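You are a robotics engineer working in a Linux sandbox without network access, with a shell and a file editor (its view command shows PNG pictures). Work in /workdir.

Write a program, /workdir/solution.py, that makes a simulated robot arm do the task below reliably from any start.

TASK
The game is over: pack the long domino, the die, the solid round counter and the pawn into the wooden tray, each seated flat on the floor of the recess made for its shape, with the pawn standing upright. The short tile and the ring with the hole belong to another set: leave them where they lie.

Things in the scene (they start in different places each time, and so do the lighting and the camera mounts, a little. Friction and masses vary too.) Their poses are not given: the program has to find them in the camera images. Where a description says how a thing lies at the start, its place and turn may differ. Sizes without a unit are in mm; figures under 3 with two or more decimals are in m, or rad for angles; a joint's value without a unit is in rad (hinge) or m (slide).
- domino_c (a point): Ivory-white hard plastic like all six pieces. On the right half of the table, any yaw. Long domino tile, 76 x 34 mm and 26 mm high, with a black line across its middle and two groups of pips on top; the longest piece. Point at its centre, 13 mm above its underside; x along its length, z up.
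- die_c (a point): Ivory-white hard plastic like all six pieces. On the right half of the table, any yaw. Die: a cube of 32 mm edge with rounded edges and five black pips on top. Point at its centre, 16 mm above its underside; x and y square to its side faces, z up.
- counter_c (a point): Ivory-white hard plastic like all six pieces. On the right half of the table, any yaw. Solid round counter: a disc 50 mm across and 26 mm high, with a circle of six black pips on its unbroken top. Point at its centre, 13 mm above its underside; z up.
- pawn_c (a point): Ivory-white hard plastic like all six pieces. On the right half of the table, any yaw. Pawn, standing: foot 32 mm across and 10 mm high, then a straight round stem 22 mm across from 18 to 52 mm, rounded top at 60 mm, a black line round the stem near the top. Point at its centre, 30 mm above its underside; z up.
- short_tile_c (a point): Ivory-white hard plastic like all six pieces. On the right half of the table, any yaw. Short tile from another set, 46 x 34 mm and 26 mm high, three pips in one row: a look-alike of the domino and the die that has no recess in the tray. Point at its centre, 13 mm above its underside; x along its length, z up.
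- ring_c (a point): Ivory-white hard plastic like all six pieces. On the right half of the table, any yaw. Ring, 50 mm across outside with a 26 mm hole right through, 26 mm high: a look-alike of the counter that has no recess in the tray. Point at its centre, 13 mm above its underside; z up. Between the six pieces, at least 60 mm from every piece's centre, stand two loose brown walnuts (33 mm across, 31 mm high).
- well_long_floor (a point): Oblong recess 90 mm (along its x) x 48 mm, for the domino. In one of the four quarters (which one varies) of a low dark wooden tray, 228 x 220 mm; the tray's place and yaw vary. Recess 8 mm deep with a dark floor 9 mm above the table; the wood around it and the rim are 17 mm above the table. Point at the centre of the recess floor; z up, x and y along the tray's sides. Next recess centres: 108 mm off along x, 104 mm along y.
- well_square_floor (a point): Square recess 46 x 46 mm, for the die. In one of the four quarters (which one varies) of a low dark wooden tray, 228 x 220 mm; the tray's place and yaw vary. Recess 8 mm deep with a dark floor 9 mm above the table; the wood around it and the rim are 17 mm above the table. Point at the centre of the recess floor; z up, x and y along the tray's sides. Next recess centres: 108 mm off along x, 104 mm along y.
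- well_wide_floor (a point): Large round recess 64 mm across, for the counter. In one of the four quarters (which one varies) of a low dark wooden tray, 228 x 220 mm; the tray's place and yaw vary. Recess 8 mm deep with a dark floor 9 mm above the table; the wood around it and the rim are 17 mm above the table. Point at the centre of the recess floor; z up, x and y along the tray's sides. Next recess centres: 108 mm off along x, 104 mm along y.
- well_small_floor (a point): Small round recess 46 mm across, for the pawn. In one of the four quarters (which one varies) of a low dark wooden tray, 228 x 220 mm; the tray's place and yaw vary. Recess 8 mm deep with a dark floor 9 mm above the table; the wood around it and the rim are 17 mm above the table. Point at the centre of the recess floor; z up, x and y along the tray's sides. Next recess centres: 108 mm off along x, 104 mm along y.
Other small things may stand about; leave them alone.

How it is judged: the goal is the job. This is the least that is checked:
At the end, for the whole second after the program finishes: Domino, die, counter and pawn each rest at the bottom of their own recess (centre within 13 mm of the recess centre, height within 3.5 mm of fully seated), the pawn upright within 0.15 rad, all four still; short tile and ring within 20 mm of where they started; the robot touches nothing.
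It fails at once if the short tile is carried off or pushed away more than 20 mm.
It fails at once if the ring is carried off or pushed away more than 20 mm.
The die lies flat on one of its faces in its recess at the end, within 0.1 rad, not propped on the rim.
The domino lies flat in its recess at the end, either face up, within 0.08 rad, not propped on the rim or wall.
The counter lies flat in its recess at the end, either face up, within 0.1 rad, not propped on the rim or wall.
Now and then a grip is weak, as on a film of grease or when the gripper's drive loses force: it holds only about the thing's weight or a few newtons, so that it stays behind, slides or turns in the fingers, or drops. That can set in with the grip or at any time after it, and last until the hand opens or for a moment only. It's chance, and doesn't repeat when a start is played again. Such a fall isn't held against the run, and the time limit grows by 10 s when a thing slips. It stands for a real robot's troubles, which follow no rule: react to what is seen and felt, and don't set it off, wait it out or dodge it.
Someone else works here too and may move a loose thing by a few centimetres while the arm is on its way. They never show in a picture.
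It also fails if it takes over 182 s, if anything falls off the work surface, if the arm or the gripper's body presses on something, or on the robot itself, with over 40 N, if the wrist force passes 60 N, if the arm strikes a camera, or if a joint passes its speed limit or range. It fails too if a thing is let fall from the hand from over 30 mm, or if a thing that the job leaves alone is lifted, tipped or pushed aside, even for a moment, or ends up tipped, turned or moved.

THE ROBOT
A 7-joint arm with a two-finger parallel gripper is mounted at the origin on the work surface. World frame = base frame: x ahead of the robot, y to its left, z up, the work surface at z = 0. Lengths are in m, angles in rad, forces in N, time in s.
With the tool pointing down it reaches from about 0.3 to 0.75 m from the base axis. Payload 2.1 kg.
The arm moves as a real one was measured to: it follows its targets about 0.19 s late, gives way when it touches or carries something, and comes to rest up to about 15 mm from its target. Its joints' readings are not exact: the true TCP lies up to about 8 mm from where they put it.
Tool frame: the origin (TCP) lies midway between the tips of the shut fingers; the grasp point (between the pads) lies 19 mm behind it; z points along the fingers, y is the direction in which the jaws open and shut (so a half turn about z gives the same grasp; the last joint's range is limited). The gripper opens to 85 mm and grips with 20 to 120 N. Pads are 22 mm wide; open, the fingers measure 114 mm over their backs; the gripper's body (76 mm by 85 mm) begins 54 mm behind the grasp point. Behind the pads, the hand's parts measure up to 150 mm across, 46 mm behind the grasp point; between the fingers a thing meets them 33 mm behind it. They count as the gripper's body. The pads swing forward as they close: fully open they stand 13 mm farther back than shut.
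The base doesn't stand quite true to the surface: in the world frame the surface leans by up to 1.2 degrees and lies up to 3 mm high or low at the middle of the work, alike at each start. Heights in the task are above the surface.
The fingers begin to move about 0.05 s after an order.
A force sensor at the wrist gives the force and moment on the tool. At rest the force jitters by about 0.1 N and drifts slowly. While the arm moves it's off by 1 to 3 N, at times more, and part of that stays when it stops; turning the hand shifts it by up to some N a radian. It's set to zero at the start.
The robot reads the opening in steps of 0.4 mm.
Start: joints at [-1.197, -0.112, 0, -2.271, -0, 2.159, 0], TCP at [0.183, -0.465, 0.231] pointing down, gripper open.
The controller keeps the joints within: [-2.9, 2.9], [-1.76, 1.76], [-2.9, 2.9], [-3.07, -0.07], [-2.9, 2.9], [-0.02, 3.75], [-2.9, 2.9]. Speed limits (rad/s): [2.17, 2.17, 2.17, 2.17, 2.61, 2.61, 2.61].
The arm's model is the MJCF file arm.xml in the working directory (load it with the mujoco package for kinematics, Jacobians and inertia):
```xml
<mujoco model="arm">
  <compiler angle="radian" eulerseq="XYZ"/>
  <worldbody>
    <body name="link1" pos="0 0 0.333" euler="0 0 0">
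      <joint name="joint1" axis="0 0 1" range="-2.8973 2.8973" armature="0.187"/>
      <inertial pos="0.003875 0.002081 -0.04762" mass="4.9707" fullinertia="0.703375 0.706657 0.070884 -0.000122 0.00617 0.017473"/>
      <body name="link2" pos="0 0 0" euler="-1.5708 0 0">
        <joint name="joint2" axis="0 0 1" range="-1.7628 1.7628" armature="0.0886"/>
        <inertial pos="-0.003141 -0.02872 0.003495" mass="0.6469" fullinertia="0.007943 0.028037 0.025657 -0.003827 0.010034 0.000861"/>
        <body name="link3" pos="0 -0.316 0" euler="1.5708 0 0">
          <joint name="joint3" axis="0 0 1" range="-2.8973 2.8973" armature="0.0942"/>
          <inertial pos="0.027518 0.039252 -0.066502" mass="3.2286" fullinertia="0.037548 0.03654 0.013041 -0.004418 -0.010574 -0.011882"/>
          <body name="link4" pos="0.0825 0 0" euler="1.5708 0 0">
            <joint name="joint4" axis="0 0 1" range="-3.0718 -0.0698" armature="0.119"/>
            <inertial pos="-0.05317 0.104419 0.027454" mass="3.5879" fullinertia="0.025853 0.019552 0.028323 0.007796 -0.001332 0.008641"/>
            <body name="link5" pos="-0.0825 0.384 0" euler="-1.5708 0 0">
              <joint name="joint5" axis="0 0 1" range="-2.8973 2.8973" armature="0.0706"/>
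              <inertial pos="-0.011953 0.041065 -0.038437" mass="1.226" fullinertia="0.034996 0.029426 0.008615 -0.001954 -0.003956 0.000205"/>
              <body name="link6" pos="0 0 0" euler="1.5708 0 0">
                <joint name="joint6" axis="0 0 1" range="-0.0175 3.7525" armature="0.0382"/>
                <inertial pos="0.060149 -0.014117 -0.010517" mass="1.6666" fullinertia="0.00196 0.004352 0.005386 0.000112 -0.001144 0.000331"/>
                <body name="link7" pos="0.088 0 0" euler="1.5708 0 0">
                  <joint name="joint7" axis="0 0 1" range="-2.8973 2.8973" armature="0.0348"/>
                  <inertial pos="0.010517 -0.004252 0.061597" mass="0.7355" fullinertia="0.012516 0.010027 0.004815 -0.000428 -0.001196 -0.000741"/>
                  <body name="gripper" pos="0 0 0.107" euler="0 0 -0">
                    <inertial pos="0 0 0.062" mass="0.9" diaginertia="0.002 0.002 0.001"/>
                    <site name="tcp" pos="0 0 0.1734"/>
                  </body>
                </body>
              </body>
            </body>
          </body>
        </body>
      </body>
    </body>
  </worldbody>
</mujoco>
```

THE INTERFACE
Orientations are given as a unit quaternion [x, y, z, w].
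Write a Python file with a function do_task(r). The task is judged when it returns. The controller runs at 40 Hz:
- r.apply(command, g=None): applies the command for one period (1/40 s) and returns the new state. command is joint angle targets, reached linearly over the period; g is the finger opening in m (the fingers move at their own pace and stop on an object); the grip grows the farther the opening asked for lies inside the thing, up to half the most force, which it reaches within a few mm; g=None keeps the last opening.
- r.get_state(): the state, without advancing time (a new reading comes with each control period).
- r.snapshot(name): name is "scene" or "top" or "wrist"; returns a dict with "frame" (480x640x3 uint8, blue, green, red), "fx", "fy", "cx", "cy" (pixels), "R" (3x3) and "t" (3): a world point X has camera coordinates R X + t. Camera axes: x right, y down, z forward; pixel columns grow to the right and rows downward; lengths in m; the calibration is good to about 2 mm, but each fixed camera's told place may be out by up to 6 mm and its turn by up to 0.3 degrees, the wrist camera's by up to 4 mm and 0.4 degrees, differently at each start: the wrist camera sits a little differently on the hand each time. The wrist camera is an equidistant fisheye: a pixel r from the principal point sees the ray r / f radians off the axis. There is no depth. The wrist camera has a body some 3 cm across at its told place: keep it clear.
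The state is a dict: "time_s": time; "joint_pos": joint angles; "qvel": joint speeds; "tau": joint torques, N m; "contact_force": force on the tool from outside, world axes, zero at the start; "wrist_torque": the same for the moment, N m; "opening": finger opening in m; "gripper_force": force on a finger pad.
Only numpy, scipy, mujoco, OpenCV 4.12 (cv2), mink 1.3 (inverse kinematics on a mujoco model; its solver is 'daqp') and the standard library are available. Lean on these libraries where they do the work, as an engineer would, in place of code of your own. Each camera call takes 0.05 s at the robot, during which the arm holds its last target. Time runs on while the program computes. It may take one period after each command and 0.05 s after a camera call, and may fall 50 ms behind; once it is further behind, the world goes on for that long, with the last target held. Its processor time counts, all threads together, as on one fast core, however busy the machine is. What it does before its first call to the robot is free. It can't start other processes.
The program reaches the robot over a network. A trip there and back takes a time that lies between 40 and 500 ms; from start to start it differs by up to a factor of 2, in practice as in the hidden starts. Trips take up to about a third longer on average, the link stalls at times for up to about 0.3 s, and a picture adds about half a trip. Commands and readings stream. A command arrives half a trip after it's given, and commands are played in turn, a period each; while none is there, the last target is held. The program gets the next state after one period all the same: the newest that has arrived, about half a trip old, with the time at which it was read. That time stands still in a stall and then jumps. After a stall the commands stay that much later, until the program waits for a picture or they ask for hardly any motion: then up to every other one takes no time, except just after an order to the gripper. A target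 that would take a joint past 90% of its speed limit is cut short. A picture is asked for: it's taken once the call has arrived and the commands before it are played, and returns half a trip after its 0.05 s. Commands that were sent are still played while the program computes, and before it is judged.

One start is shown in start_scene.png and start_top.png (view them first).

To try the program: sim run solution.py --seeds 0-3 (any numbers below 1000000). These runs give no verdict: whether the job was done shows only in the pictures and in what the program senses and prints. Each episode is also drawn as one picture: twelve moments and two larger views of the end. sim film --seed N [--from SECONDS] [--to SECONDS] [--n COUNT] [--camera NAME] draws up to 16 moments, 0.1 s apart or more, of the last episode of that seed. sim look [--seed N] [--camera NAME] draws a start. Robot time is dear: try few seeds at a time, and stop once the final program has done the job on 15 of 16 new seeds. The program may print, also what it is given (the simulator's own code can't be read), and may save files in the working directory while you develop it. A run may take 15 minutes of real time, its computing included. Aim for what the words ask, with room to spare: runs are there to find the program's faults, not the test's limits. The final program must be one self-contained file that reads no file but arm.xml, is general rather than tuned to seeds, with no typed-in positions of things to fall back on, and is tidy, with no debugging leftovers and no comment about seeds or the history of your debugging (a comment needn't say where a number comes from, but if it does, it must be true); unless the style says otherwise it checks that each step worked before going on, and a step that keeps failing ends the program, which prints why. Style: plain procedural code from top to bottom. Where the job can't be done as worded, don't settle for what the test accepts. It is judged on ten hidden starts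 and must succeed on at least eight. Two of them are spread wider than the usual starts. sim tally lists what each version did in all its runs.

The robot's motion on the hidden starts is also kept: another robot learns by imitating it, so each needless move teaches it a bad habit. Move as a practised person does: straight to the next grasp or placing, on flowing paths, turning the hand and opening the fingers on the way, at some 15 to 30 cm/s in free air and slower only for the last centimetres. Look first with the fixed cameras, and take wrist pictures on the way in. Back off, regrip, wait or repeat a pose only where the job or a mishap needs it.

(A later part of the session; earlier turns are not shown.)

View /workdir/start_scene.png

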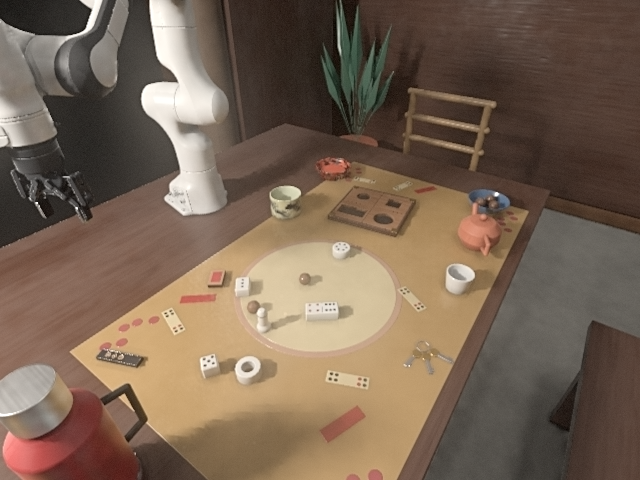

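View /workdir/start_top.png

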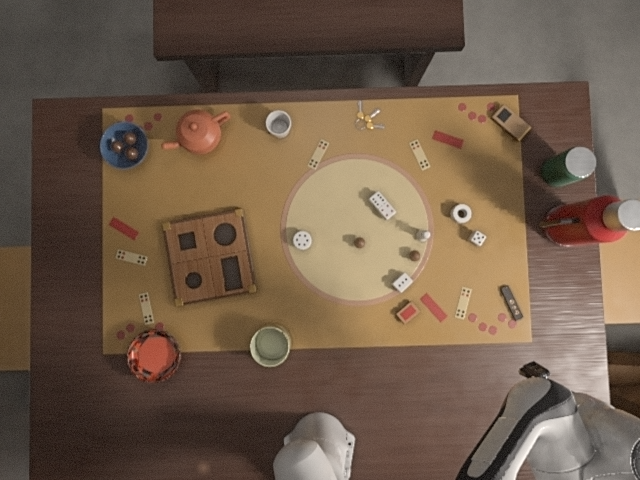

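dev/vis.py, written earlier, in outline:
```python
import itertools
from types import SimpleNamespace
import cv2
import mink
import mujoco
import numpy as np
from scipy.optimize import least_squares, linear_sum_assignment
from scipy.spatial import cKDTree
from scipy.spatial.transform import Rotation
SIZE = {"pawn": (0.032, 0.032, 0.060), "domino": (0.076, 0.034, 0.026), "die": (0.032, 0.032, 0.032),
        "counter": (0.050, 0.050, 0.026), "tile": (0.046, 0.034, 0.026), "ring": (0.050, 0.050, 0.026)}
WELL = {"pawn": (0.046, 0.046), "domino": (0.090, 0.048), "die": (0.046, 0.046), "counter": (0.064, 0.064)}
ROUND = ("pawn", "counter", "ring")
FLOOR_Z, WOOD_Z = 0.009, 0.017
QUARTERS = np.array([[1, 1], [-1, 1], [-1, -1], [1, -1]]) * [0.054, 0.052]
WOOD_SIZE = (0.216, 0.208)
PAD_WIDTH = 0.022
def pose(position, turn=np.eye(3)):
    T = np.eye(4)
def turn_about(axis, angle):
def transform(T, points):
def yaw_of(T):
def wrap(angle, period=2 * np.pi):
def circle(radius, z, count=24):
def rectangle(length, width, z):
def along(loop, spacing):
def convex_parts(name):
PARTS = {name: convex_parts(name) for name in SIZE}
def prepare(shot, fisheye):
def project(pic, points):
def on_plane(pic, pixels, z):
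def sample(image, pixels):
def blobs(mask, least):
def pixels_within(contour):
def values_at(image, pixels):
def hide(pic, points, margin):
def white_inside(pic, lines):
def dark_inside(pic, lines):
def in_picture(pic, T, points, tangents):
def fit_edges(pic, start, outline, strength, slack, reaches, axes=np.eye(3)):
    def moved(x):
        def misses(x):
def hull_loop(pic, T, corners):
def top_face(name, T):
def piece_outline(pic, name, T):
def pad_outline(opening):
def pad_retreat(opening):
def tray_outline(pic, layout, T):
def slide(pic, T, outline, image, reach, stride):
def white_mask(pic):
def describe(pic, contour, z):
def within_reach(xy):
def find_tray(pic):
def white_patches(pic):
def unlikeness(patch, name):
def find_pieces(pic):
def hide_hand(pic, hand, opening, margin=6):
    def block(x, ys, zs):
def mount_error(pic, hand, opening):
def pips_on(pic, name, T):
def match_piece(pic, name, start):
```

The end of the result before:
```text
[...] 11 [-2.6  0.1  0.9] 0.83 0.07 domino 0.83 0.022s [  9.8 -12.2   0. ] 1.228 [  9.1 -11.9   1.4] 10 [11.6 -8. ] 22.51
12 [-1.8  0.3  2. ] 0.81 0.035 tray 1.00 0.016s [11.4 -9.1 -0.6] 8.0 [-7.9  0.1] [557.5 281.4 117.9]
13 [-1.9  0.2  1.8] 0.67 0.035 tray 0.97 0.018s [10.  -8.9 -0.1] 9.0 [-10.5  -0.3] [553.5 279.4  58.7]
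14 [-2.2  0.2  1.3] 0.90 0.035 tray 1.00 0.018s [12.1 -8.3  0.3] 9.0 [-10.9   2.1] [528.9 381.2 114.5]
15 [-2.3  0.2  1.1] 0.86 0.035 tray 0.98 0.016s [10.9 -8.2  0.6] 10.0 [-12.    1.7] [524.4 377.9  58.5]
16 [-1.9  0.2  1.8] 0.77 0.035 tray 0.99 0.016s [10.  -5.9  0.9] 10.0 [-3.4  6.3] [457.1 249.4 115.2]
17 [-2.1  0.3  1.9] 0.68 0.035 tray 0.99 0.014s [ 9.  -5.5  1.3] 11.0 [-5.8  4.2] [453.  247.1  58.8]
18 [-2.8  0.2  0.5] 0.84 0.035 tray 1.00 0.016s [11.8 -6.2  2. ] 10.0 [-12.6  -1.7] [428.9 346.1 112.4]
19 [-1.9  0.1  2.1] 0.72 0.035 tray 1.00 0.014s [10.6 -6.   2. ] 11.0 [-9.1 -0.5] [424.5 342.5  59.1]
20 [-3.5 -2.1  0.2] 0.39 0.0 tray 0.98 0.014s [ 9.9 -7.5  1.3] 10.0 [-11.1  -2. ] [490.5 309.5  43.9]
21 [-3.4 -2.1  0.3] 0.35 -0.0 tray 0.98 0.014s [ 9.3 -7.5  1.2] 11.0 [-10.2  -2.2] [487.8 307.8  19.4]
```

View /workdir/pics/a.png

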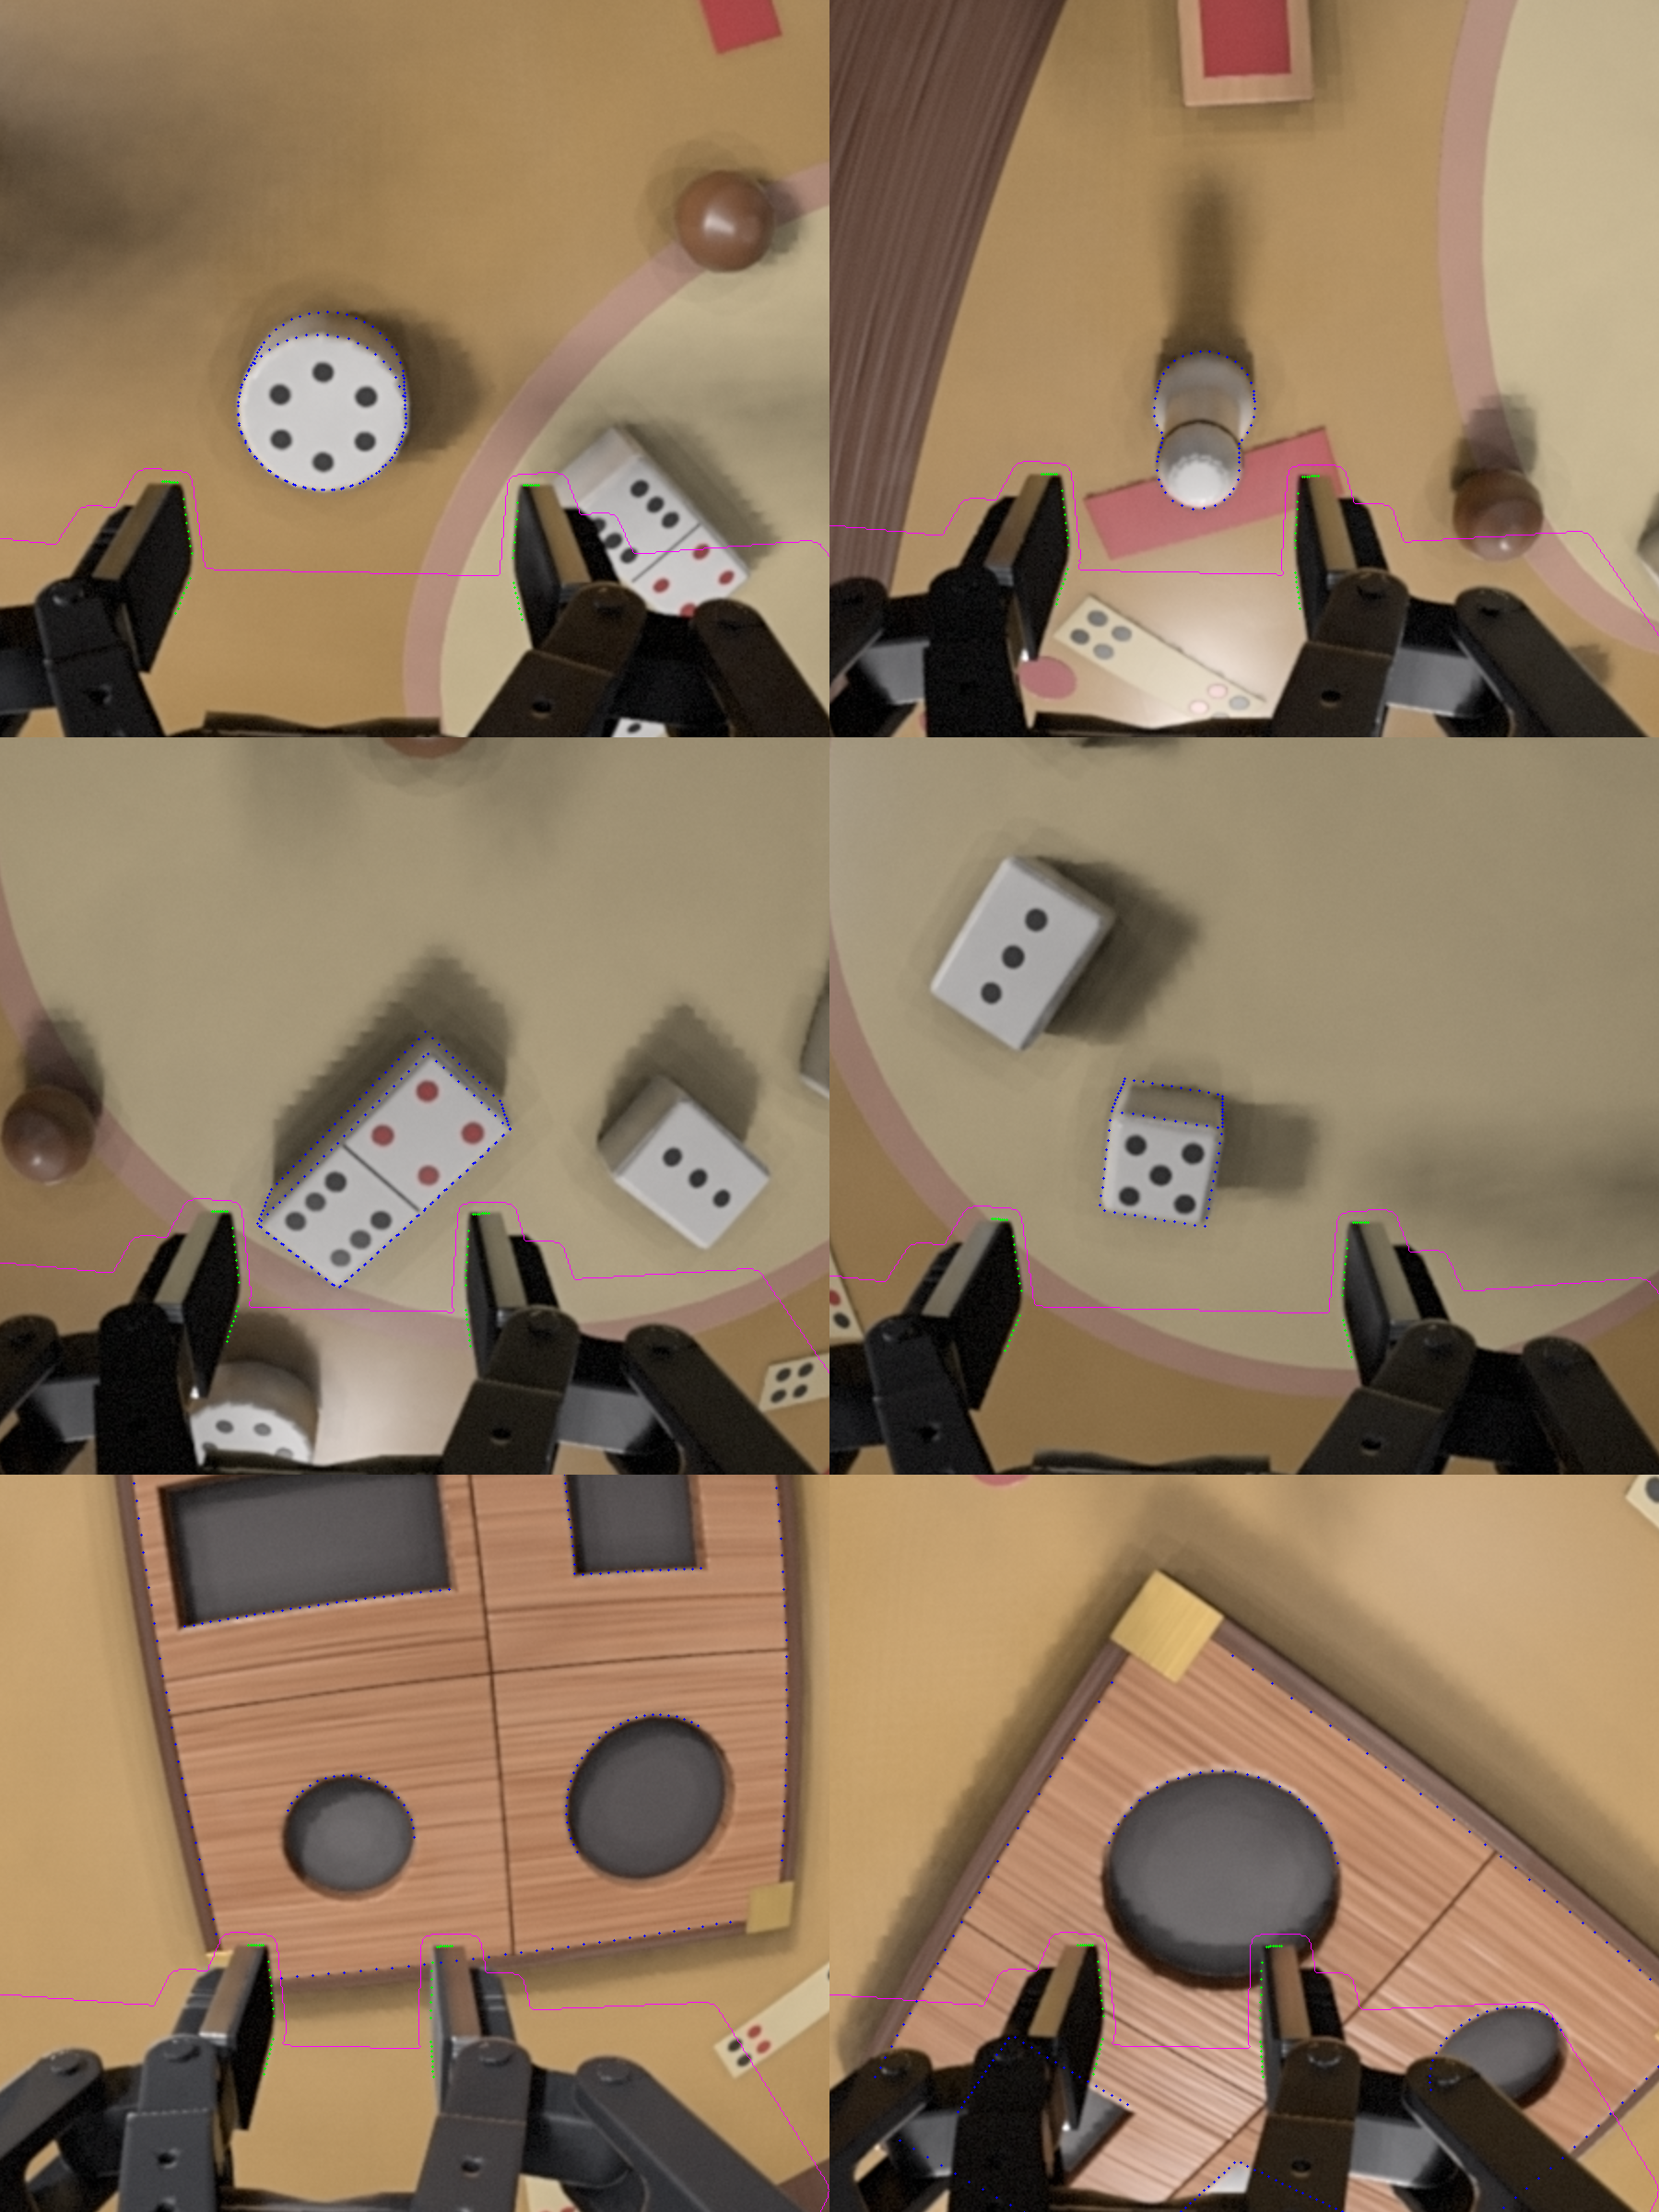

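```bash
cd /workdir; cat > dev/t6.py <<'E'
import sys,pickle,glob,time;sys.path.insert(0,'dev')
from vis import *
rows=[]
def vis(sh,fe):
    pic=prepare(sh,fe);im=sh['frame'].copy()
    red=pic.brown<.55; hard=(pic.brown<.70)&~red
    im[hard]=(255,0,0);im[red]=(0,255,255);im[white_mask(pic)&(pic.light>100)]=(0,255,0)
    return im
for fn in('2731','2732'):
  log,pics=pickle.load(open(f'data/ex_{fn}.pkl','rb'))
  W=[p[2] for p in pics if p[0]=='wrist']
  rows.append(np.hstack([vis(pics[0][2],False),vis(W[1],True),vis(W[3],True)]))
  rows.append(np.hstack([vis(W[i],True) for i in (5,7,11)]))
cv2.imwrite('pics/a.png',np.vstack(rows))
E
python dev/t6.py
```

View /workdir/pics/a.png

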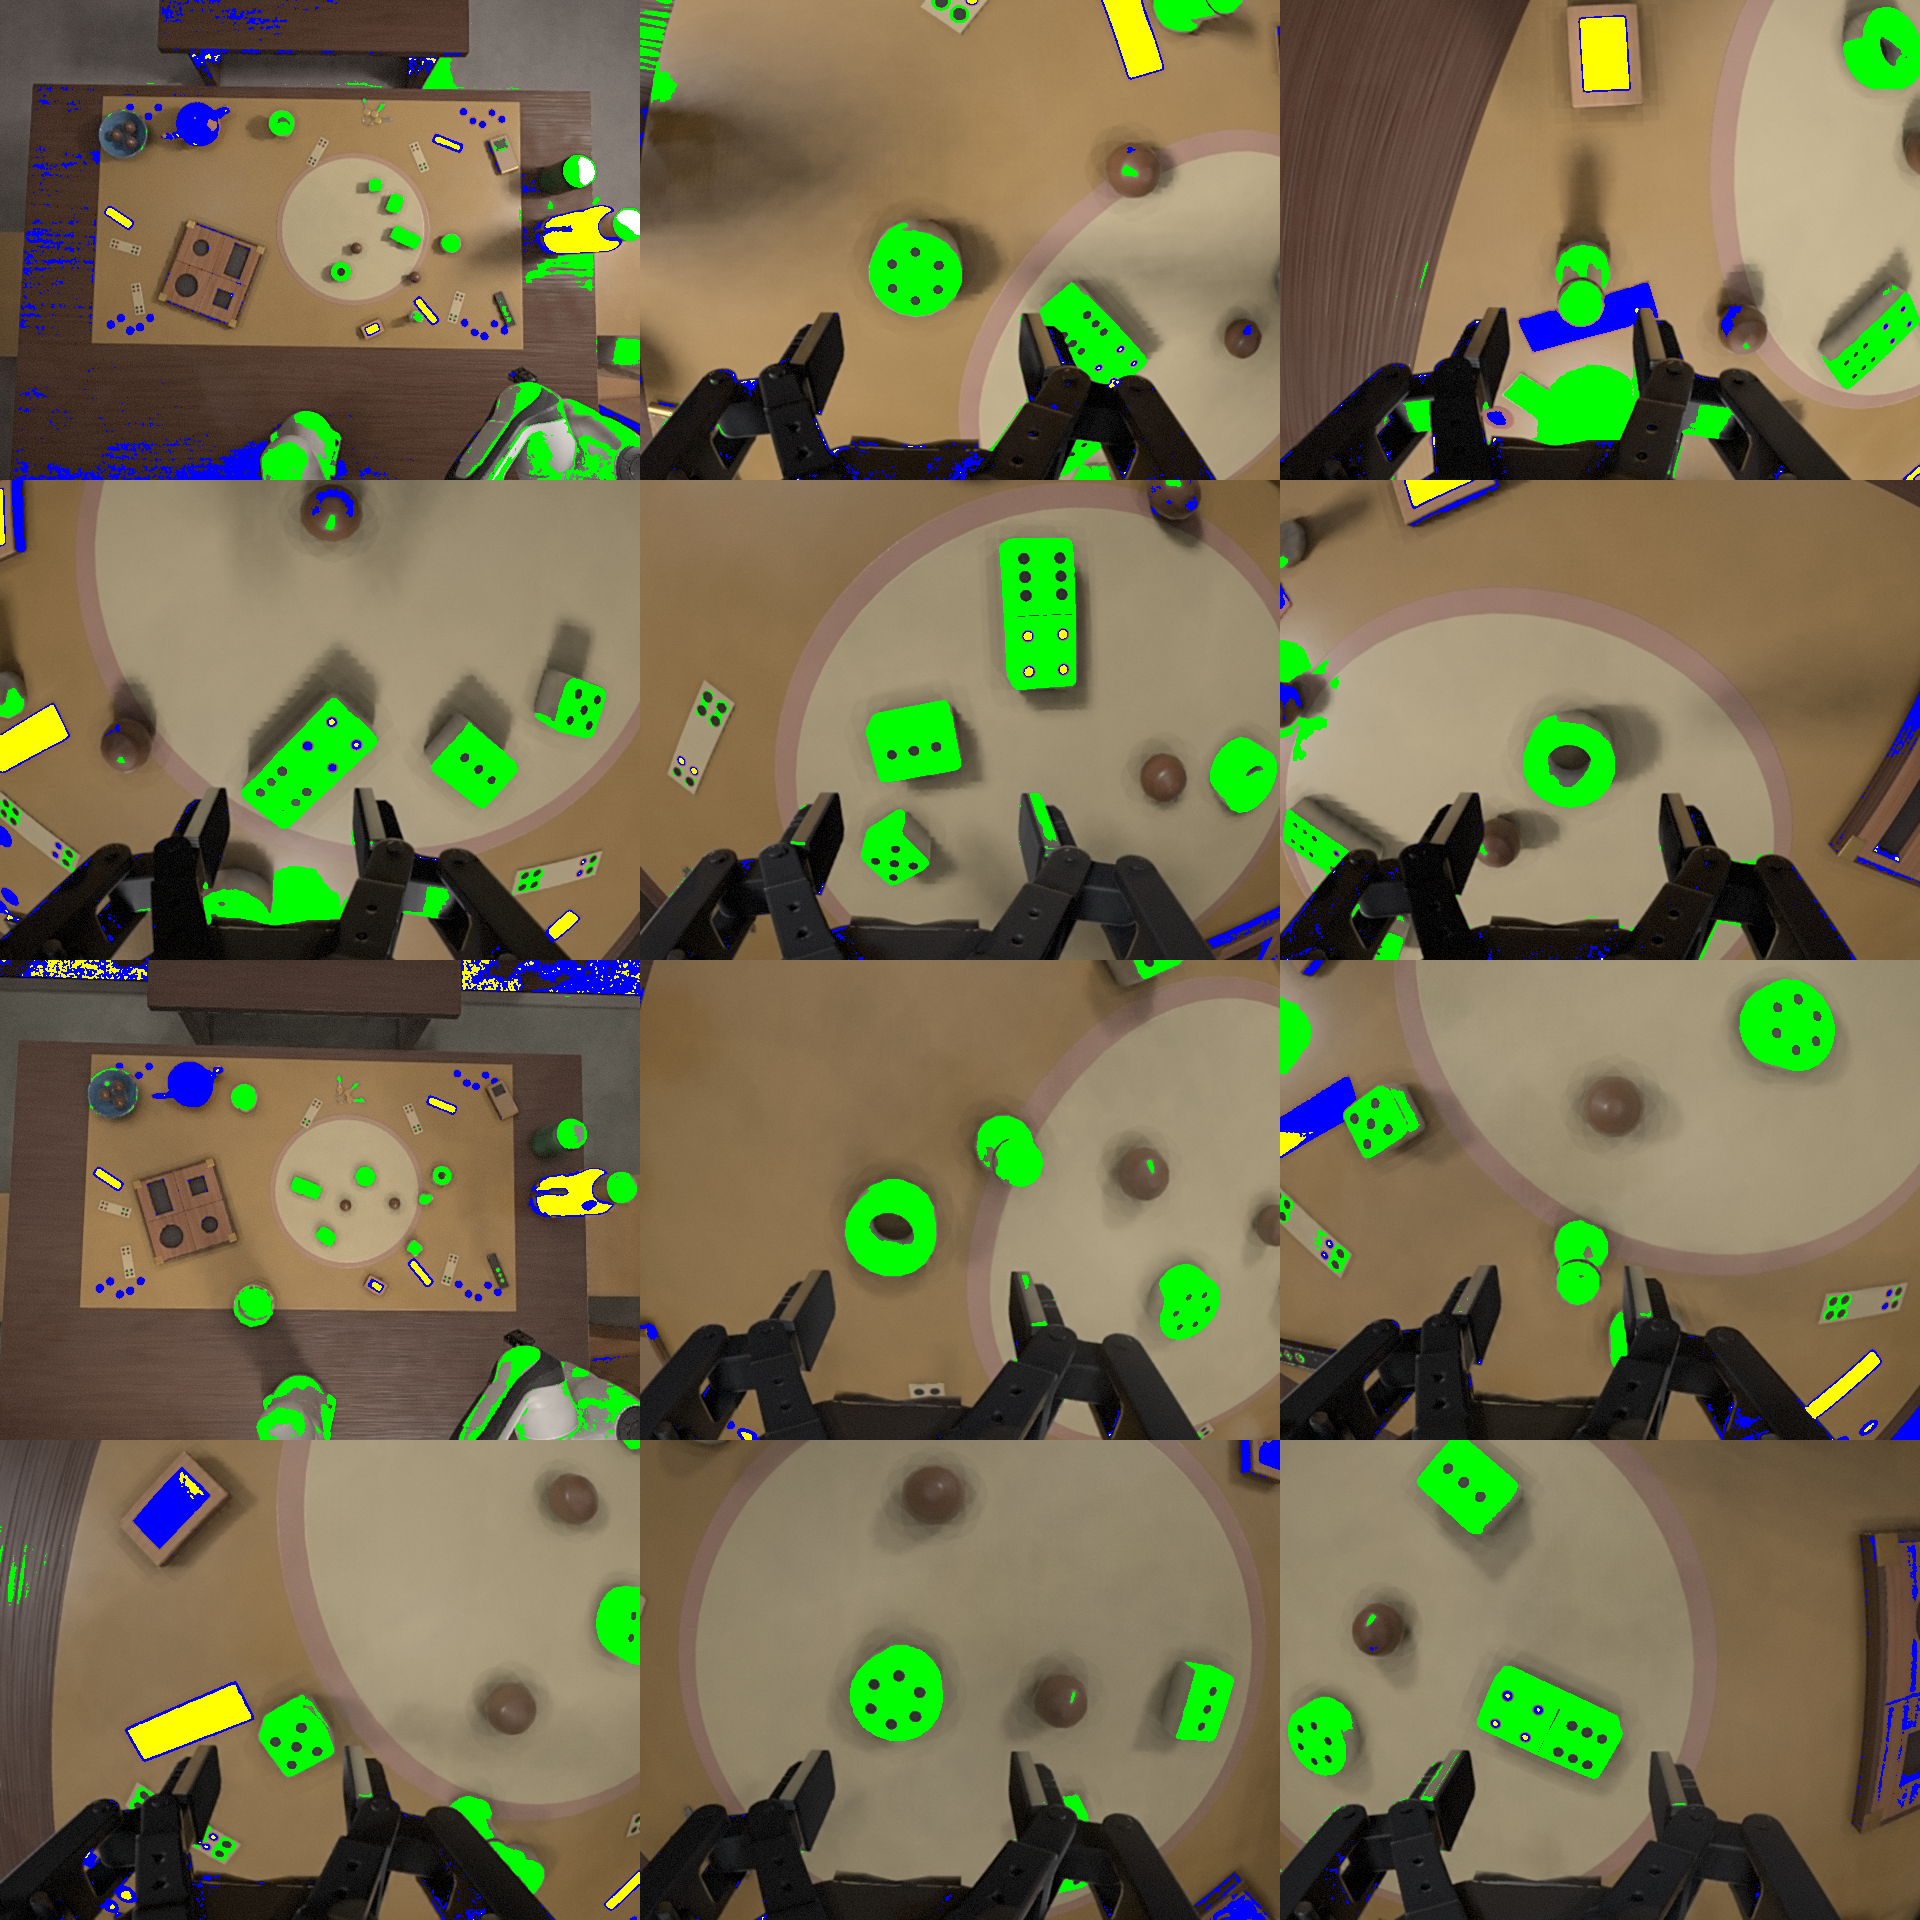

